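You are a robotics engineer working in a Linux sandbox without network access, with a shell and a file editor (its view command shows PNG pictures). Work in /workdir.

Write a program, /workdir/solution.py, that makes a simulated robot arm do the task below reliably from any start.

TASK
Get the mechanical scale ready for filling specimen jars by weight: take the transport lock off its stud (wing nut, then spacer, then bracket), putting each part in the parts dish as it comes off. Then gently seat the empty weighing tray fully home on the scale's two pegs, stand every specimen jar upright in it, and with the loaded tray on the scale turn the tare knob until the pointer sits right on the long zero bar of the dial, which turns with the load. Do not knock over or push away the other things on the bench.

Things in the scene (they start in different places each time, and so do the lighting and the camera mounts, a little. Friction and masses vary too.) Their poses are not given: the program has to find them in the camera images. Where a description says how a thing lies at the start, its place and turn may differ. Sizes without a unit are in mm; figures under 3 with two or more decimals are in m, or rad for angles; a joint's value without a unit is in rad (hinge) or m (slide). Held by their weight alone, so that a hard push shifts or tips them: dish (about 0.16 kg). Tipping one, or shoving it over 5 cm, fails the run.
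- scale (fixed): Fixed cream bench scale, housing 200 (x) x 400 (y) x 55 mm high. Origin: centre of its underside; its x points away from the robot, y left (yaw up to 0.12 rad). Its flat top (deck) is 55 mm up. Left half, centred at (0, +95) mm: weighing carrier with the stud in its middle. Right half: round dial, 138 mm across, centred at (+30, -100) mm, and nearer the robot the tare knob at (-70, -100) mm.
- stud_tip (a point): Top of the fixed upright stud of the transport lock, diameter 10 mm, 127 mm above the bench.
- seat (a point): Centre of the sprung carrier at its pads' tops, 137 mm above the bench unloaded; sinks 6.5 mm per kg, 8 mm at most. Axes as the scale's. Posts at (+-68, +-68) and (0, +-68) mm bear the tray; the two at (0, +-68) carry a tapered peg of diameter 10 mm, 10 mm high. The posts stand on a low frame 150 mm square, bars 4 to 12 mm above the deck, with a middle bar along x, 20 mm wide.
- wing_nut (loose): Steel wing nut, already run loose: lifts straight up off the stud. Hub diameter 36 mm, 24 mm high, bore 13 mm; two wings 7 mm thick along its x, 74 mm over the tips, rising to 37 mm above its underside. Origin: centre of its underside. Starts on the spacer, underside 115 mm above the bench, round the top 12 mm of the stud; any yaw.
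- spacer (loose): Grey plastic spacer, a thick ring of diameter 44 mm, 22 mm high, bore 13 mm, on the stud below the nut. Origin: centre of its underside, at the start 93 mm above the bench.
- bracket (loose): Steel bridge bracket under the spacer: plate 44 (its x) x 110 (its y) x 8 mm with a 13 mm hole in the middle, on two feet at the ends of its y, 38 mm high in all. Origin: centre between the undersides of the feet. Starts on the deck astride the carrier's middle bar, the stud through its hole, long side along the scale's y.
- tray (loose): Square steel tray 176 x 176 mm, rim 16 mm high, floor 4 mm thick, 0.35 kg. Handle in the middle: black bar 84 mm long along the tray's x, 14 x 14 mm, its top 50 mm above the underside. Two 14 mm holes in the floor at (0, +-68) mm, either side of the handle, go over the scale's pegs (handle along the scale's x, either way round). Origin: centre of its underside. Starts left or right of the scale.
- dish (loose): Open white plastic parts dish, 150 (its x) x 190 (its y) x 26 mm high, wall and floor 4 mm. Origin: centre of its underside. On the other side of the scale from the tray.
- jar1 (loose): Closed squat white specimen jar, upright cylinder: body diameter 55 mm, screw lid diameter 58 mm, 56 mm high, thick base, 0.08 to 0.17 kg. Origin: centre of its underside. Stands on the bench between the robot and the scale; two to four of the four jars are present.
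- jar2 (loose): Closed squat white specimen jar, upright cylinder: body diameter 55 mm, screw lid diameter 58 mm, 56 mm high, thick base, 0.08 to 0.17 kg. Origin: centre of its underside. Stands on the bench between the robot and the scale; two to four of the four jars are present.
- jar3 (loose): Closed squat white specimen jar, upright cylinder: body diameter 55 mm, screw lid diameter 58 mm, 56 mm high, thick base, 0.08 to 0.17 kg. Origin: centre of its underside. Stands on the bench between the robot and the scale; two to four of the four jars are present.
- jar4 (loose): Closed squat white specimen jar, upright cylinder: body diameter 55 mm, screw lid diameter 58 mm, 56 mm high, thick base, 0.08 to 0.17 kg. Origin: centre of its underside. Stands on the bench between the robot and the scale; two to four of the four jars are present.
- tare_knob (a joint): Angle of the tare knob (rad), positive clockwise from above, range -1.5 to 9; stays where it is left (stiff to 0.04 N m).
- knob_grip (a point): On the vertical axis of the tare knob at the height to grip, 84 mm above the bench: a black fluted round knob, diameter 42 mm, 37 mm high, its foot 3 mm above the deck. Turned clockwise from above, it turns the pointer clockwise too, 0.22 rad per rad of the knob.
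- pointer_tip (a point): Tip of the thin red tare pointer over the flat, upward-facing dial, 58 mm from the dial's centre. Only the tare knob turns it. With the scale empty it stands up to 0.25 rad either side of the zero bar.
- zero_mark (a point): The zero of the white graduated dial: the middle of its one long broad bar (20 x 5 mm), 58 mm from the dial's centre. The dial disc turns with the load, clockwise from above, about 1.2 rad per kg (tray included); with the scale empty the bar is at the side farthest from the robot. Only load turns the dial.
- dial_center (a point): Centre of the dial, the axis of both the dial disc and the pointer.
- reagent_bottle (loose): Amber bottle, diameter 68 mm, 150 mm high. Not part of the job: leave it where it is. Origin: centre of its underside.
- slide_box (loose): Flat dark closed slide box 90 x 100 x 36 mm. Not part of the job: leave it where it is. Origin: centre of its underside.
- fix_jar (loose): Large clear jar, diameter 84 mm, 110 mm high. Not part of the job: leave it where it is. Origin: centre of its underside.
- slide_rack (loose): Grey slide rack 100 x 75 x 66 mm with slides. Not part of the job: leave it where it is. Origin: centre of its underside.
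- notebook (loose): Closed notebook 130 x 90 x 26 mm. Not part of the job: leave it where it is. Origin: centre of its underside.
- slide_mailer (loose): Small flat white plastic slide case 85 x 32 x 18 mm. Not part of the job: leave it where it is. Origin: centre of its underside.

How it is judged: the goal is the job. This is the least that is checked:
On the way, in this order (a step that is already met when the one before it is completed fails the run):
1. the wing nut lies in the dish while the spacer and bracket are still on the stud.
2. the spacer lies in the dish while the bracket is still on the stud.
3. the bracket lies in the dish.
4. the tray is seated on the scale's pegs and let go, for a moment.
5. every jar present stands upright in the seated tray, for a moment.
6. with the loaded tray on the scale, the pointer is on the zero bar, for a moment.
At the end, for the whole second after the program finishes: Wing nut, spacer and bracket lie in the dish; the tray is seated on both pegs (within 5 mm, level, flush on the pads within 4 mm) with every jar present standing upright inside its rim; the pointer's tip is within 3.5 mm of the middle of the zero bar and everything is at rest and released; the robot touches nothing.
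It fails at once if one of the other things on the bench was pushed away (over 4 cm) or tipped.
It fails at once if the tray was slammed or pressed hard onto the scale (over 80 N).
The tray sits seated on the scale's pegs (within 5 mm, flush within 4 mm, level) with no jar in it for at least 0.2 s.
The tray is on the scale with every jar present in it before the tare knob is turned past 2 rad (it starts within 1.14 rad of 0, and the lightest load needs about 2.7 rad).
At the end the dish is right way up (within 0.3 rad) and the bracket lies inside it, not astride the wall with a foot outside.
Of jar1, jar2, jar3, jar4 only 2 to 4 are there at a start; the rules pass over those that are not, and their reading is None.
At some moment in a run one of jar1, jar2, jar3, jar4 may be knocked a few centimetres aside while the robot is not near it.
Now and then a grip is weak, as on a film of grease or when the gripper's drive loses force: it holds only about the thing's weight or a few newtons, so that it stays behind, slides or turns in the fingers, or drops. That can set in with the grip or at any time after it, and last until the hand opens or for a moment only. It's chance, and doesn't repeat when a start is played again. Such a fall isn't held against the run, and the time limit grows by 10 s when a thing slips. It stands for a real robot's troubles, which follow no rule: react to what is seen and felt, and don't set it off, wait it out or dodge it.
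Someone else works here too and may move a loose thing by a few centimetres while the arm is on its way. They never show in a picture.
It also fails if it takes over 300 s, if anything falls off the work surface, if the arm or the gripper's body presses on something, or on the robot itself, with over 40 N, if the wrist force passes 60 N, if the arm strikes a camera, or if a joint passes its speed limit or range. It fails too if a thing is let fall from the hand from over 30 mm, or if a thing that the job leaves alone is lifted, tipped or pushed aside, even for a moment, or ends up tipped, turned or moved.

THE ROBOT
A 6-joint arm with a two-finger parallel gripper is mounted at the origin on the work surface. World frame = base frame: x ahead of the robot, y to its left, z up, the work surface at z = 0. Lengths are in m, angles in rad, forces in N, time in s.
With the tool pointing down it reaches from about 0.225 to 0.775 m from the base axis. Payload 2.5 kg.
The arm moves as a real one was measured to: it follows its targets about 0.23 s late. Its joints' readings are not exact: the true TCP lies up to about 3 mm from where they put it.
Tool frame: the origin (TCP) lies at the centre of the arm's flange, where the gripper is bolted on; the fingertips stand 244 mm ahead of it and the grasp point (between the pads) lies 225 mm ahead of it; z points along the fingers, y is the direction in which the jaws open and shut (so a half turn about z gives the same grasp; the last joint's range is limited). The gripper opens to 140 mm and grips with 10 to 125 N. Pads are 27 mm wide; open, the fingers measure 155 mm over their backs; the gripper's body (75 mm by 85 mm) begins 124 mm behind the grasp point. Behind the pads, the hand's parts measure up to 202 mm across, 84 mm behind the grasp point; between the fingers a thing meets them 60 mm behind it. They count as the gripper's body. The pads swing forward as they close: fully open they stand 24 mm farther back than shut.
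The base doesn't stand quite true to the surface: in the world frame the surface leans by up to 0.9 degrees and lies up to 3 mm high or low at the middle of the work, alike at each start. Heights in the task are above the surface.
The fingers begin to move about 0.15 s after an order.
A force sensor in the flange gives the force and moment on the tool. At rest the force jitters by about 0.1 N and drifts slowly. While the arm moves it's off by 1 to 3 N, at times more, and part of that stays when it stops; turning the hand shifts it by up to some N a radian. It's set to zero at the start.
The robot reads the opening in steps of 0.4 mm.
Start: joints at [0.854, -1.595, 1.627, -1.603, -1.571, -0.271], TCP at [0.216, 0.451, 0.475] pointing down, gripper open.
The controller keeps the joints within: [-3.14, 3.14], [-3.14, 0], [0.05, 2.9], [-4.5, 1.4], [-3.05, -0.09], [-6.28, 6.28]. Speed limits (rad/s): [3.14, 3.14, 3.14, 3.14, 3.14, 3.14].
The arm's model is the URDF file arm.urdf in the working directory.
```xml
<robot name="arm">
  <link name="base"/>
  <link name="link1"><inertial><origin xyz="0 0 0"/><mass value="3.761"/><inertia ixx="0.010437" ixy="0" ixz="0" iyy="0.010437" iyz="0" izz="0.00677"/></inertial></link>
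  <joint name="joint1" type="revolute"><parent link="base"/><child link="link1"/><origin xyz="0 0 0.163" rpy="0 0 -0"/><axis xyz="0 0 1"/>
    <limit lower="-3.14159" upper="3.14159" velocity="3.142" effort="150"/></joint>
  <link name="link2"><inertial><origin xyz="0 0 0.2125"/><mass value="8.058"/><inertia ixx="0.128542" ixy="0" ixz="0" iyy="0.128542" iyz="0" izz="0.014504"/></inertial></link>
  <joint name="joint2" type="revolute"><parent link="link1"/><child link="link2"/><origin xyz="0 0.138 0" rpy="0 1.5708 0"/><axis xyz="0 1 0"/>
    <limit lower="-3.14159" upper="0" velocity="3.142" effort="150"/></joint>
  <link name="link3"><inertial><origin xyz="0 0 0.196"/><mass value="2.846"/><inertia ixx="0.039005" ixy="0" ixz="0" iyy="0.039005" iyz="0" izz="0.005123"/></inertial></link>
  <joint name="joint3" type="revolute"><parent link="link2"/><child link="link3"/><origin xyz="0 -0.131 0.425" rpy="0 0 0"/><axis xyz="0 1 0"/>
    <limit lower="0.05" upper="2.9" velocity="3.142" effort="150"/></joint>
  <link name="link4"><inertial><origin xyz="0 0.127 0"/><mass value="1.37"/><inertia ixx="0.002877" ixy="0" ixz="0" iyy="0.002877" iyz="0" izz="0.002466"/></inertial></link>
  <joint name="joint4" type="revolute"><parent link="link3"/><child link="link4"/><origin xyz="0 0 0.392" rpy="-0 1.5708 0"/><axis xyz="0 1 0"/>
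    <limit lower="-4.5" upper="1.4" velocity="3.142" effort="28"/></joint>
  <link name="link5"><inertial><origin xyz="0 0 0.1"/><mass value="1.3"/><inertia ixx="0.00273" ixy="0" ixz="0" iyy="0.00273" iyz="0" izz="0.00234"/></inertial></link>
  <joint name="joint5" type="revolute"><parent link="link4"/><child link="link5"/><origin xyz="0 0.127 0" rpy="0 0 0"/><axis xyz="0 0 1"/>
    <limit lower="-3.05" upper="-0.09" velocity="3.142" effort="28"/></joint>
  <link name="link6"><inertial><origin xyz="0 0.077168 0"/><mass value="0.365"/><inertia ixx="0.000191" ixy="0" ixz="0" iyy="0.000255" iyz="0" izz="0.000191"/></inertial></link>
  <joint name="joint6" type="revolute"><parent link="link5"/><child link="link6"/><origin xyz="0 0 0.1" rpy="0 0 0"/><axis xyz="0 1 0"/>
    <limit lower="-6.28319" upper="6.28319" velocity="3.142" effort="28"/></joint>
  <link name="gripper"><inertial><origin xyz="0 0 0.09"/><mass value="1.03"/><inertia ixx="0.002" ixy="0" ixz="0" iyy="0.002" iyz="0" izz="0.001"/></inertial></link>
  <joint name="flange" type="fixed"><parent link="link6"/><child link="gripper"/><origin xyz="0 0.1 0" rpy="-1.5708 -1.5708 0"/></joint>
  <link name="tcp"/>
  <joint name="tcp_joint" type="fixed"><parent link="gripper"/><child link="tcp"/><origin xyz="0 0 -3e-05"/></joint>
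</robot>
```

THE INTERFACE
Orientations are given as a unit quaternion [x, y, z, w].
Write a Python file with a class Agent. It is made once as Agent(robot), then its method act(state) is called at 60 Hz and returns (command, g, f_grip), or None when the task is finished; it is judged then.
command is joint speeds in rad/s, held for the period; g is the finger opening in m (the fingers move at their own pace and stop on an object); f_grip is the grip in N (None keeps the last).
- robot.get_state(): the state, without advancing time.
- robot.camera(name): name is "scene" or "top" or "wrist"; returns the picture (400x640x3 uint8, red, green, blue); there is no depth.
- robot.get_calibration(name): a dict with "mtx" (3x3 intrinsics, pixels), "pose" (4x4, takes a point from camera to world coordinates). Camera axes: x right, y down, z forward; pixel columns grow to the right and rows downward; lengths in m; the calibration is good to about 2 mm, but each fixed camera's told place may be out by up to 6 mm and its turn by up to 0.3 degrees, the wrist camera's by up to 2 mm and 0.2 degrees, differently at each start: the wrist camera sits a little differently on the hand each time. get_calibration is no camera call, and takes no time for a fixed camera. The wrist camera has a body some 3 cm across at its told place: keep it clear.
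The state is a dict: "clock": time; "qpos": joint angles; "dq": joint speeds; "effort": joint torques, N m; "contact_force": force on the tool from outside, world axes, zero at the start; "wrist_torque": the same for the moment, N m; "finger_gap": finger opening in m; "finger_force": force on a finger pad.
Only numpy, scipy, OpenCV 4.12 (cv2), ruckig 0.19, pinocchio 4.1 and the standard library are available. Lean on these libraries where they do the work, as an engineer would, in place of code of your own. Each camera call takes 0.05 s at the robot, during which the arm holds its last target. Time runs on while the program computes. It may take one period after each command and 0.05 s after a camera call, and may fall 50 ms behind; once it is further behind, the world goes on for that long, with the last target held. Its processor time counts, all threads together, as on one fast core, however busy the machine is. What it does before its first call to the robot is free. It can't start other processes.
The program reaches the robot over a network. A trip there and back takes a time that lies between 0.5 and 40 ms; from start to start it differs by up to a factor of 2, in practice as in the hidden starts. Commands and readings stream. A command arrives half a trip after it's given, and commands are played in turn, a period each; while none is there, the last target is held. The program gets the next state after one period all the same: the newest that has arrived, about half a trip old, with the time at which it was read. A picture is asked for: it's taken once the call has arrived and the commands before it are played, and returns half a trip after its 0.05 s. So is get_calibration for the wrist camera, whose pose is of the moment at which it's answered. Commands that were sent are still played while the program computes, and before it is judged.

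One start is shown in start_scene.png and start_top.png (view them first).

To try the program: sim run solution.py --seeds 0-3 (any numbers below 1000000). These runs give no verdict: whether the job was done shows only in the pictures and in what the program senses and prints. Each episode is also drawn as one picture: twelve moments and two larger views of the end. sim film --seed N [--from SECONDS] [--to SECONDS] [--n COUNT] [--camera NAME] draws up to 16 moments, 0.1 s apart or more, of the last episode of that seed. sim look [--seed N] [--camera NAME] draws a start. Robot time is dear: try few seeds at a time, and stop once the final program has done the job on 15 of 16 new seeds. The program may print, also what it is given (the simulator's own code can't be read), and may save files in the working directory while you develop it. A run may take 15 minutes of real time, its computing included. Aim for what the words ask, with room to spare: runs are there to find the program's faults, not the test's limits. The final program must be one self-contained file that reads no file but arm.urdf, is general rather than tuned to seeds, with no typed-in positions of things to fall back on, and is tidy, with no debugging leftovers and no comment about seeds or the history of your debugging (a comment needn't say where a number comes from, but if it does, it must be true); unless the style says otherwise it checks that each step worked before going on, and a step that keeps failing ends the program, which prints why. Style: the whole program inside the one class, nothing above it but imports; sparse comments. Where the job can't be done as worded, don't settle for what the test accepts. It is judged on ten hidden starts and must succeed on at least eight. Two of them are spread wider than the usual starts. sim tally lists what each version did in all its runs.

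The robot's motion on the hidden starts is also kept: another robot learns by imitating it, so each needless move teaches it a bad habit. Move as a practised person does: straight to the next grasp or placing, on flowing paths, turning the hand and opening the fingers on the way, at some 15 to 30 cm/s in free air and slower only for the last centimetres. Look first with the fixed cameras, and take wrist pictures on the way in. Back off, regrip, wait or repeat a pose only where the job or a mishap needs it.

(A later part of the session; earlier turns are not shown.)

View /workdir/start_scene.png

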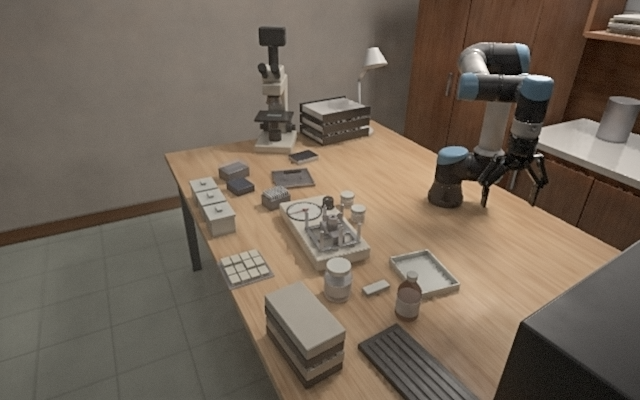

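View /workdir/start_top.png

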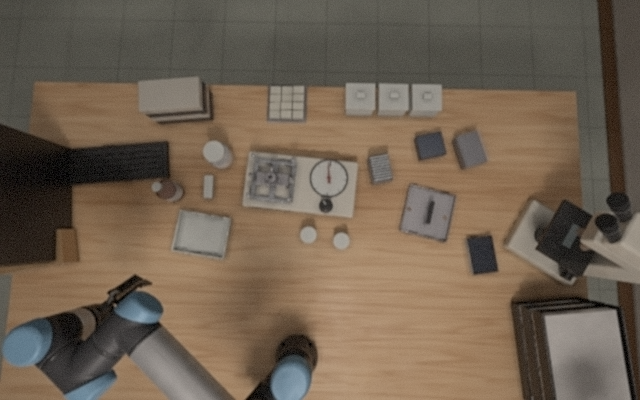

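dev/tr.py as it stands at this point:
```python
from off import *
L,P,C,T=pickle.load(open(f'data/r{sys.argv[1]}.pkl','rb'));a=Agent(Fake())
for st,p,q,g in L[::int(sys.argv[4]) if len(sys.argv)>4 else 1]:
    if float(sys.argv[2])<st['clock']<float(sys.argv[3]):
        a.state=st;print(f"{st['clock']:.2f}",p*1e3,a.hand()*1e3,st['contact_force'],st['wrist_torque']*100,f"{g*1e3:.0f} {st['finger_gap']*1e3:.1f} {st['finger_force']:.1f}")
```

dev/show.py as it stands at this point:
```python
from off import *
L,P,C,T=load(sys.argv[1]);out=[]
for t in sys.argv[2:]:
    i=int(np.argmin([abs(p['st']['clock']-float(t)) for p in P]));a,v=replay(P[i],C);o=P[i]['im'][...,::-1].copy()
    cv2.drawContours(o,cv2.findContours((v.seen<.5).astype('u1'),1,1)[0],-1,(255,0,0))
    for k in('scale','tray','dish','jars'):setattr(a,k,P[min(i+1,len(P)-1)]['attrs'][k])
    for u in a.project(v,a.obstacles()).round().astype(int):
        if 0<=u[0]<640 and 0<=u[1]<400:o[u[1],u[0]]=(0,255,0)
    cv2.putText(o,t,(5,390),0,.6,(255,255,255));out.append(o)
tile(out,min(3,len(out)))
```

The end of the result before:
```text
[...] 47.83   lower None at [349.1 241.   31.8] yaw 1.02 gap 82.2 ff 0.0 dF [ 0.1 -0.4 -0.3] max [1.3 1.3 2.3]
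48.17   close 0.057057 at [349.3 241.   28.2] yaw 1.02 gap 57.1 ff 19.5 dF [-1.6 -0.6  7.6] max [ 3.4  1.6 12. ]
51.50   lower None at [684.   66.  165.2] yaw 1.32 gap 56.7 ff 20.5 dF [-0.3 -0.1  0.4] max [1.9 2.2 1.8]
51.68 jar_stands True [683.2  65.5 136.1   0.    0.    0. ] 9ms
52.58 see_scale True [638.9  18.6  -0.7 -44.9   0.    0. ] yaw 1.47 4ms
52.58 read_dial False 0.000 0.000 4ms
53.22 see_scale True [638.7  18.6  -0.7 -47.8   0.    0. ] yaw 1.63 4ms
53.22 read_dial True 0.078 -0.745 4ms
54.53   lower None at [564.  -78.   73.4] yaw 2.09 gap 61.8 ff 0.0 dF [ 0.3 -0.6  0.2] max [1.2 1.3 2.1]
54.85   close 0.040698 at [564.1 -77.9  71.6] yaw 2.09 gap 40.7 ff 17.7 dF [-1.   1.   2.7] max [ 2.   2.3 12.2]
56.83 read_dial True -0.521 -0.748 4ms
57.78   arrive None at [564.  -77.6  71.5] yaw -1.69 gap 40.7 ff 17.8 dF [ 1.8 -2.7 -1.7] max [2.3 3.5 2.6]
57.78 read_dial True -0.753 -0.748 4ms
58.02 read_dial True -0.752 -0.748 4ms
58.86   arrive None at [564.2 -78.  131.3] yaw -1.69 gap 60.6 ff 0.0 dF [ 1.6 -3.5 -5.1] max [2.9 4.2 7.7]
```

```bash
cd /workdir; python3 dev/tr.py 3 41.3 42.6 3;  python3 dev/tr.py 3 62.9 63.5 3; python3 dev/tr.py 5 34.0 34.9 3; python3 dev/show.py 3 2.71 10.52 26.43 31.95 60.61 66.63; cp data/m.png data/m2.png;  python3 dev/show.py 5 2.09 2.52 29.86 34.82 35.47 38.37 44.86 52.58 58.02
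```

View /workdir/data/m.png

View /workdir/data/m2.png

```text
41.34 [ 374.3  204.4   27.7 3955.     0.     0. ] [374.3 204.3  28.1] [-2.  -2.2 -0.5] [0.5 2.8 0.1] 0 72.2 0.0
41.39 [ 374.3  204.4   27.7 3955.     0.     0. ] [374.4 204.3  28. ] [-1.7 -2.  -0.7] [0.5 2.8 0.9] 0 59.9 0.0
41.44 [ 374.3  204.4   27.7 3955.     0.     0. ] [374.5 204.4  28.1] [-3.4 -2.3  4.8] [-5.2 55.1 -0.4] 0 57.1 19.6
41.49 [ 374.3  204.4   27.8 3955.     0.     0. ] [374.5 204.4  28.1] [-3.9 -2.5  6. ] [-8.8 67.9 -0.3] 0 57.1 19.7
41.54 [ 374.3  204.4   28.6 3955.     0.     0. ] [374.5 204.4  28.1] [-4.1 -2.4  6.2] [-10.   73.5  -1.3] 0 57.1 19.7
41.59 [ 374.3  204.4   31.3 3955.     0.     0. ] [374.5 204.4  28.1] [-1.6 -1.7 -0.9] [-0.4 -6.4  0.8] 0 56.7 20.5
41.64 [ 374.3  204.4   36.4 3955.     0.     0. ] [374.2 204.3  28.6] [-2.6 -2.  -1.7] [ 0.1  6.1 -0.3] 0 57.5 9.1
41.69 [ 374.3  204.4   44.1 3955.     0.     0. ] [374.1 204.3  30.5] [-3.2 -2.6 -2.4] [-1.9  2.9  0.6] 0 57.5 4.9
41.74 [ 374.3  204.4   53.8 3955.     0.     0. ] [374.  204.3  34.3] [-3.  -2.9 -2.7] [0.4 4.7 0.6] 0 57.5 4.4
41.79 [ 374.3  204.4   64.7 3955.     0.     0. ] [374.1 204.3  40.3] [-2.2 -2.6 -2.5] [2.7 8.4 0.2] 0 57.5 3.8
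41.84 [ 374.3  204.4   75.7 3955.     0.     0. ] [374.4 204.3  48.2] [-2.7 -3.2 -2.3] [4.8 8.8 0.3] 0 57.5 2.5
41.89 [ 374.3  204.4   86.7 3955.     0.     0. ] [374.7 204.4  57.5] [-2.7 -3.2 -0.1] [-0.7  2.7  0.2] 0 51.1 0.0
41.94 [ 374.3  204.4   97.7 3955.     0.     0. ] [375.  204.5  67.5] [-2.3 -1.6 -0.6] [ 1.3  3.7 -0.5] 0 31.1 0.0
41.99 [ 374.3  204.4  108.7 3955.     0.     0. ] [375.3 204.5  77.9] [-2.7 -1.7 -1. ] [-0.3  3.6  0.6] 0 10.8 0.0
42.04 [ 374.4  204.4  119.6 3955.2    0.     0. ] [375.4 204.6  88.6] [-2.4 -2.6 -0.2] [0.  2.2 0.4] 82 0.4 0.0
42.09 [ 374.6  204.4  129.8 3956.2    0.     0. ] [375.5 204.6  99.4] [-1.5 -1.4 -0.9] [0.8 3.7 0.3] 82 0.0 0.0
42.14 [ 374.6  204.4  138.1 3956.3    0.     0. ] [375.6 204.6 110.2] [-2.  -1.7 -0.9] [-0.2  4.2  0.7] 82 0.0 0.0
42.19 [ 374.6  204.4  144.  3956.3    0.     0. ] [375.8 204.6 120.5] [-2.2 -2.  -0.3] [-0.5  2.6  0.5] 82 2.4 0.0
42.24 [ 374.6  204.4  147.3 3956.3    0.     0. ] [375.8 204.6 129.5] [-2.3 -1.3 -0. ] [ 0.7  2.6 -0.1] 82 14.0 0.0
42.29 [ 374.6  204.4  148.2 3956.3    0.     0. ] [375.8 204.6 136.6] [-2.4 -2.   0.6] [0.2 3.1 0.4] 82 26.3 0.0
42.34 [ 374.6  204.4  146.6 3956.3    0.     0. ] [375.6 204.6 141.6] [-2.9 -2.   0.5] [-0.1  3.6  0.5] 82 39.1 0.0
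42.39 [ 374.6  204.4  142.4 3956.3    0.     0. ] [375.4 204.6 144.3] [-2.3 -1.2  0.6] [1.2 3.4 0.6] 82 51.5 0.0
42.44 [ 374.6  204.4  135.8 3956.3    0.     0. ] [375.4 204.5 144.6] [-2.2 -1.8  0.6] [ 1.1  4.9 -0.3] 82 63.8 0.0
42.49 [ 374.6  204.4  126.8 3956.3    0.     0. ] [375.3 204.5 142.4] [-2.9 -2.1  1.1] [-0.5  6.  -0. ] 82 76.6 0.0
42.59 [ 374.6  204.4  116.2 3956.3    0.     0. ] [375.3 204.5 131.1] [-2.8 -1.3  0.2] [1.  3.4 0.5] 82 81.8 0.0
62.91 [ 542.9 -117.    71.8 4469.4    0.     0. ] [ 543.  -117.1   78.2] [-0.2 -2.   0.2] [-0.3  3.2 -0.2] 62 61.8 0.0
62.96 [ 542.9 -117.    71.6 4469.4    0.     0. ] [ 542.9 -117.1   75.6] [-1.7 -2.1 -0.1] [-0.9  4.7 -1.2] 0 61.8 0.0
63.01 [ 542.9 -117.    71.6 4469.4    0.     0. ] [ 542.8 -117.1   73.8] [-2.9 -2.9 -0.4] [-0.6  4.8  0. ] 0 61.8 0.0
63.06 [ 542.9 -117.    71.6 4469.4    0.     0. ] [ 542.8 -117.1   72.8] [-2.5 -2.5 -0.3] [-0.8  4.9 -1.7] 0 61.8 0.0
63.11 [ 542.9 -117.    71.6 4469.4    0.     0. ] [ 542.8 -117.    72.3] [-2.2 -2.5  0.2] [-1.4  3.7 -0.8] 0 61.8 0.0
63.16 [ 542.9 -117.    71.6 4469.4    0.     0. ] [ 542.8 -117.1   72. ] [-2.1 -2.5  0.2] [-1.9  3.4 -0.1] 0 52.3 0.0
63.21 [ 542.9 -117.    71.6 4469.4    0.     0. ] [ 542.6 -117.    71.8] [-15.7   1.7  20.8] [130.1 439.2  -2.2] 0 41.1 18.4
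63.26 [ 542.9 -117.    71.6 4469.4    0.     0. ] [ 542.5 -117.    72. ] [-8.7 -0.3  9.7] [ 76.6 258.4  -2.2] 0 41.1 17.2
63.31 [ 542.9 -117.    71.6 4468.7    0.     0. ] [ 542.5 -117.    72. ] [-9.1 -0.1 10.3] [ 78.5 264.7  -1.8] 0 41.1 17.3
63.36 [ 542.9 -117.    71.6 4463.6    0.     0. ] [ 542.5 -117.    72. ] [-9.1  0.1 10.5] [ 80.8 269.9  -2.3] 0 41.1 17.3
63.41 [ 542.9 -117.    71.6 4449.7    0.     0. ] [ 542.5 -117.    72. ] [-9.2  0.1 11. ] [ 80.3 272.5   1.1] 0 41.1 17.4
63.46 [ 542.9 -117.    71.6 4423.8    0.     0. ] [ 542.5 -117.    71.9] [-9.6  0.2 10.9] [ 81.6 273.9   0.7] 0 41.1 17.4
34.03 [643.5 114.  167.9 -45.2   0.    0. ] [643.3 114.  170.8] [ 3.  -1.1 -2.5] [ -0.6 -16.4  -8.5] 0 12.0 50.9
34.08 [643.5 114.  166.6 -45.2   0.    0. ] [643.3 114.  169.6] [ 3.2 -0.7 -2.7] [ -0.5 -18.8 -10.7] 0 12.0 50.9
34.13 [643.5 114.  165.4 -45.2   0.    0. ] [643.3 114.  168.5] [ 3.9 -0.8 -2.9] [ -1.3 -22.  -10.9] 0 12.0 50.9
34.18 [643.5 114.  164.1 -45.2   0.    0. ] [643.3 114.  167.3] [ 3.6 -1.2 -2.7] [ -2.  -19.7  -9.7] 0 12.0 50.9
34.23 [643.5 114.  162.9 -45.2   0.    0. ] [643.3 114.  166. ] [ 3.1 -0.8 -2.7] [ -1.8 -19.2 -10. ] 0 12.0 50.9
34.28 [643.5 114.  161.6 -45.2   0.    0. ] [643.3 114.  164.8] [ 3.7 -0.8 -3.2] [ -2.  -20.2  -9.8] 0 12.0 50.9
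34.33 [643.5 114.  160.4 -45.2   0.    0. ] [643.3 114.  163.5] [ 3.  -1.1 -2.9] [ -3.3 -18.8  -8.5] 0 12.0 50.9
34.38 [643.5 114.  159.1 -45.2   0.    0. ] [643.3 114.  162.3] [ 3.  -1.2 -3.2] [ -3.7 -18.9  -9.2] 0 12.0 50.9
34.43 [643.5 114.  157.9 -45.2   0.    0. ] [643.3 114.  161. ] [ 2.8 -1.  -3.6] [ -3.1 -18.3  -8.4] 0 12.0 50.9
34.48 [643.5 114.  156.6 -45.2   0.    0. ] [643.3 114.  159.8] [ 3.6 -1.  -3.1] [ -4.1 -20.4  -9.3] 0 12.0 50.9
34.53 [643.5 114.  155.6 -45.2   0.    0. ] [643.3 114.  158.6] [ 3.2 -0.8 -0.8] [-0.9 -8.2 -9.7] 0 12.0 51.1
34.58 [643.5 114.  155.4 -45.2   0.    0. ] [643.4 114.  157.5] [ 3.  -0.9  0.3] [-1.4  3.3 -9.9] 0 12.0 51.2
34.63 [643.5 114.  155.4 -45.2   0.    0. ] [643.4 114.  156.6] [ 2.3 -0.8  1.2] [-0.2 11.1 -9.3] 42 12.0 51.3
34.68 [643.5 114.  155.4 -45.2   0.    0. ] [643.4 114.  156.1] [ 1.9 -0.9  1.9] [-1.3 15.8 -9.8] 42 12.0 51.4
34.73 [643.5 114.  155.4 -45.2   0.    0. ] [643.5 114.  155.9] [ 2.2 -0.9  1.9] [-1.1 17.5 -8.9] 42 12.0 51.4
34.78 [643.5 114.  155.4 -45.2   0.    0. ] [643.5 114.  155.7] [ 2.2 -0.7  2.1] [-1.2 17.9 -8.9] 42 12.0 51.4
34.88 [643.5 114.  155.4 -45.2   0.    0. ] [643.5 114.  155.5] [ 3.1 -0.8  0.6] [ -1.8 -17.7  -8.7] 42 34.3 0.0
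```

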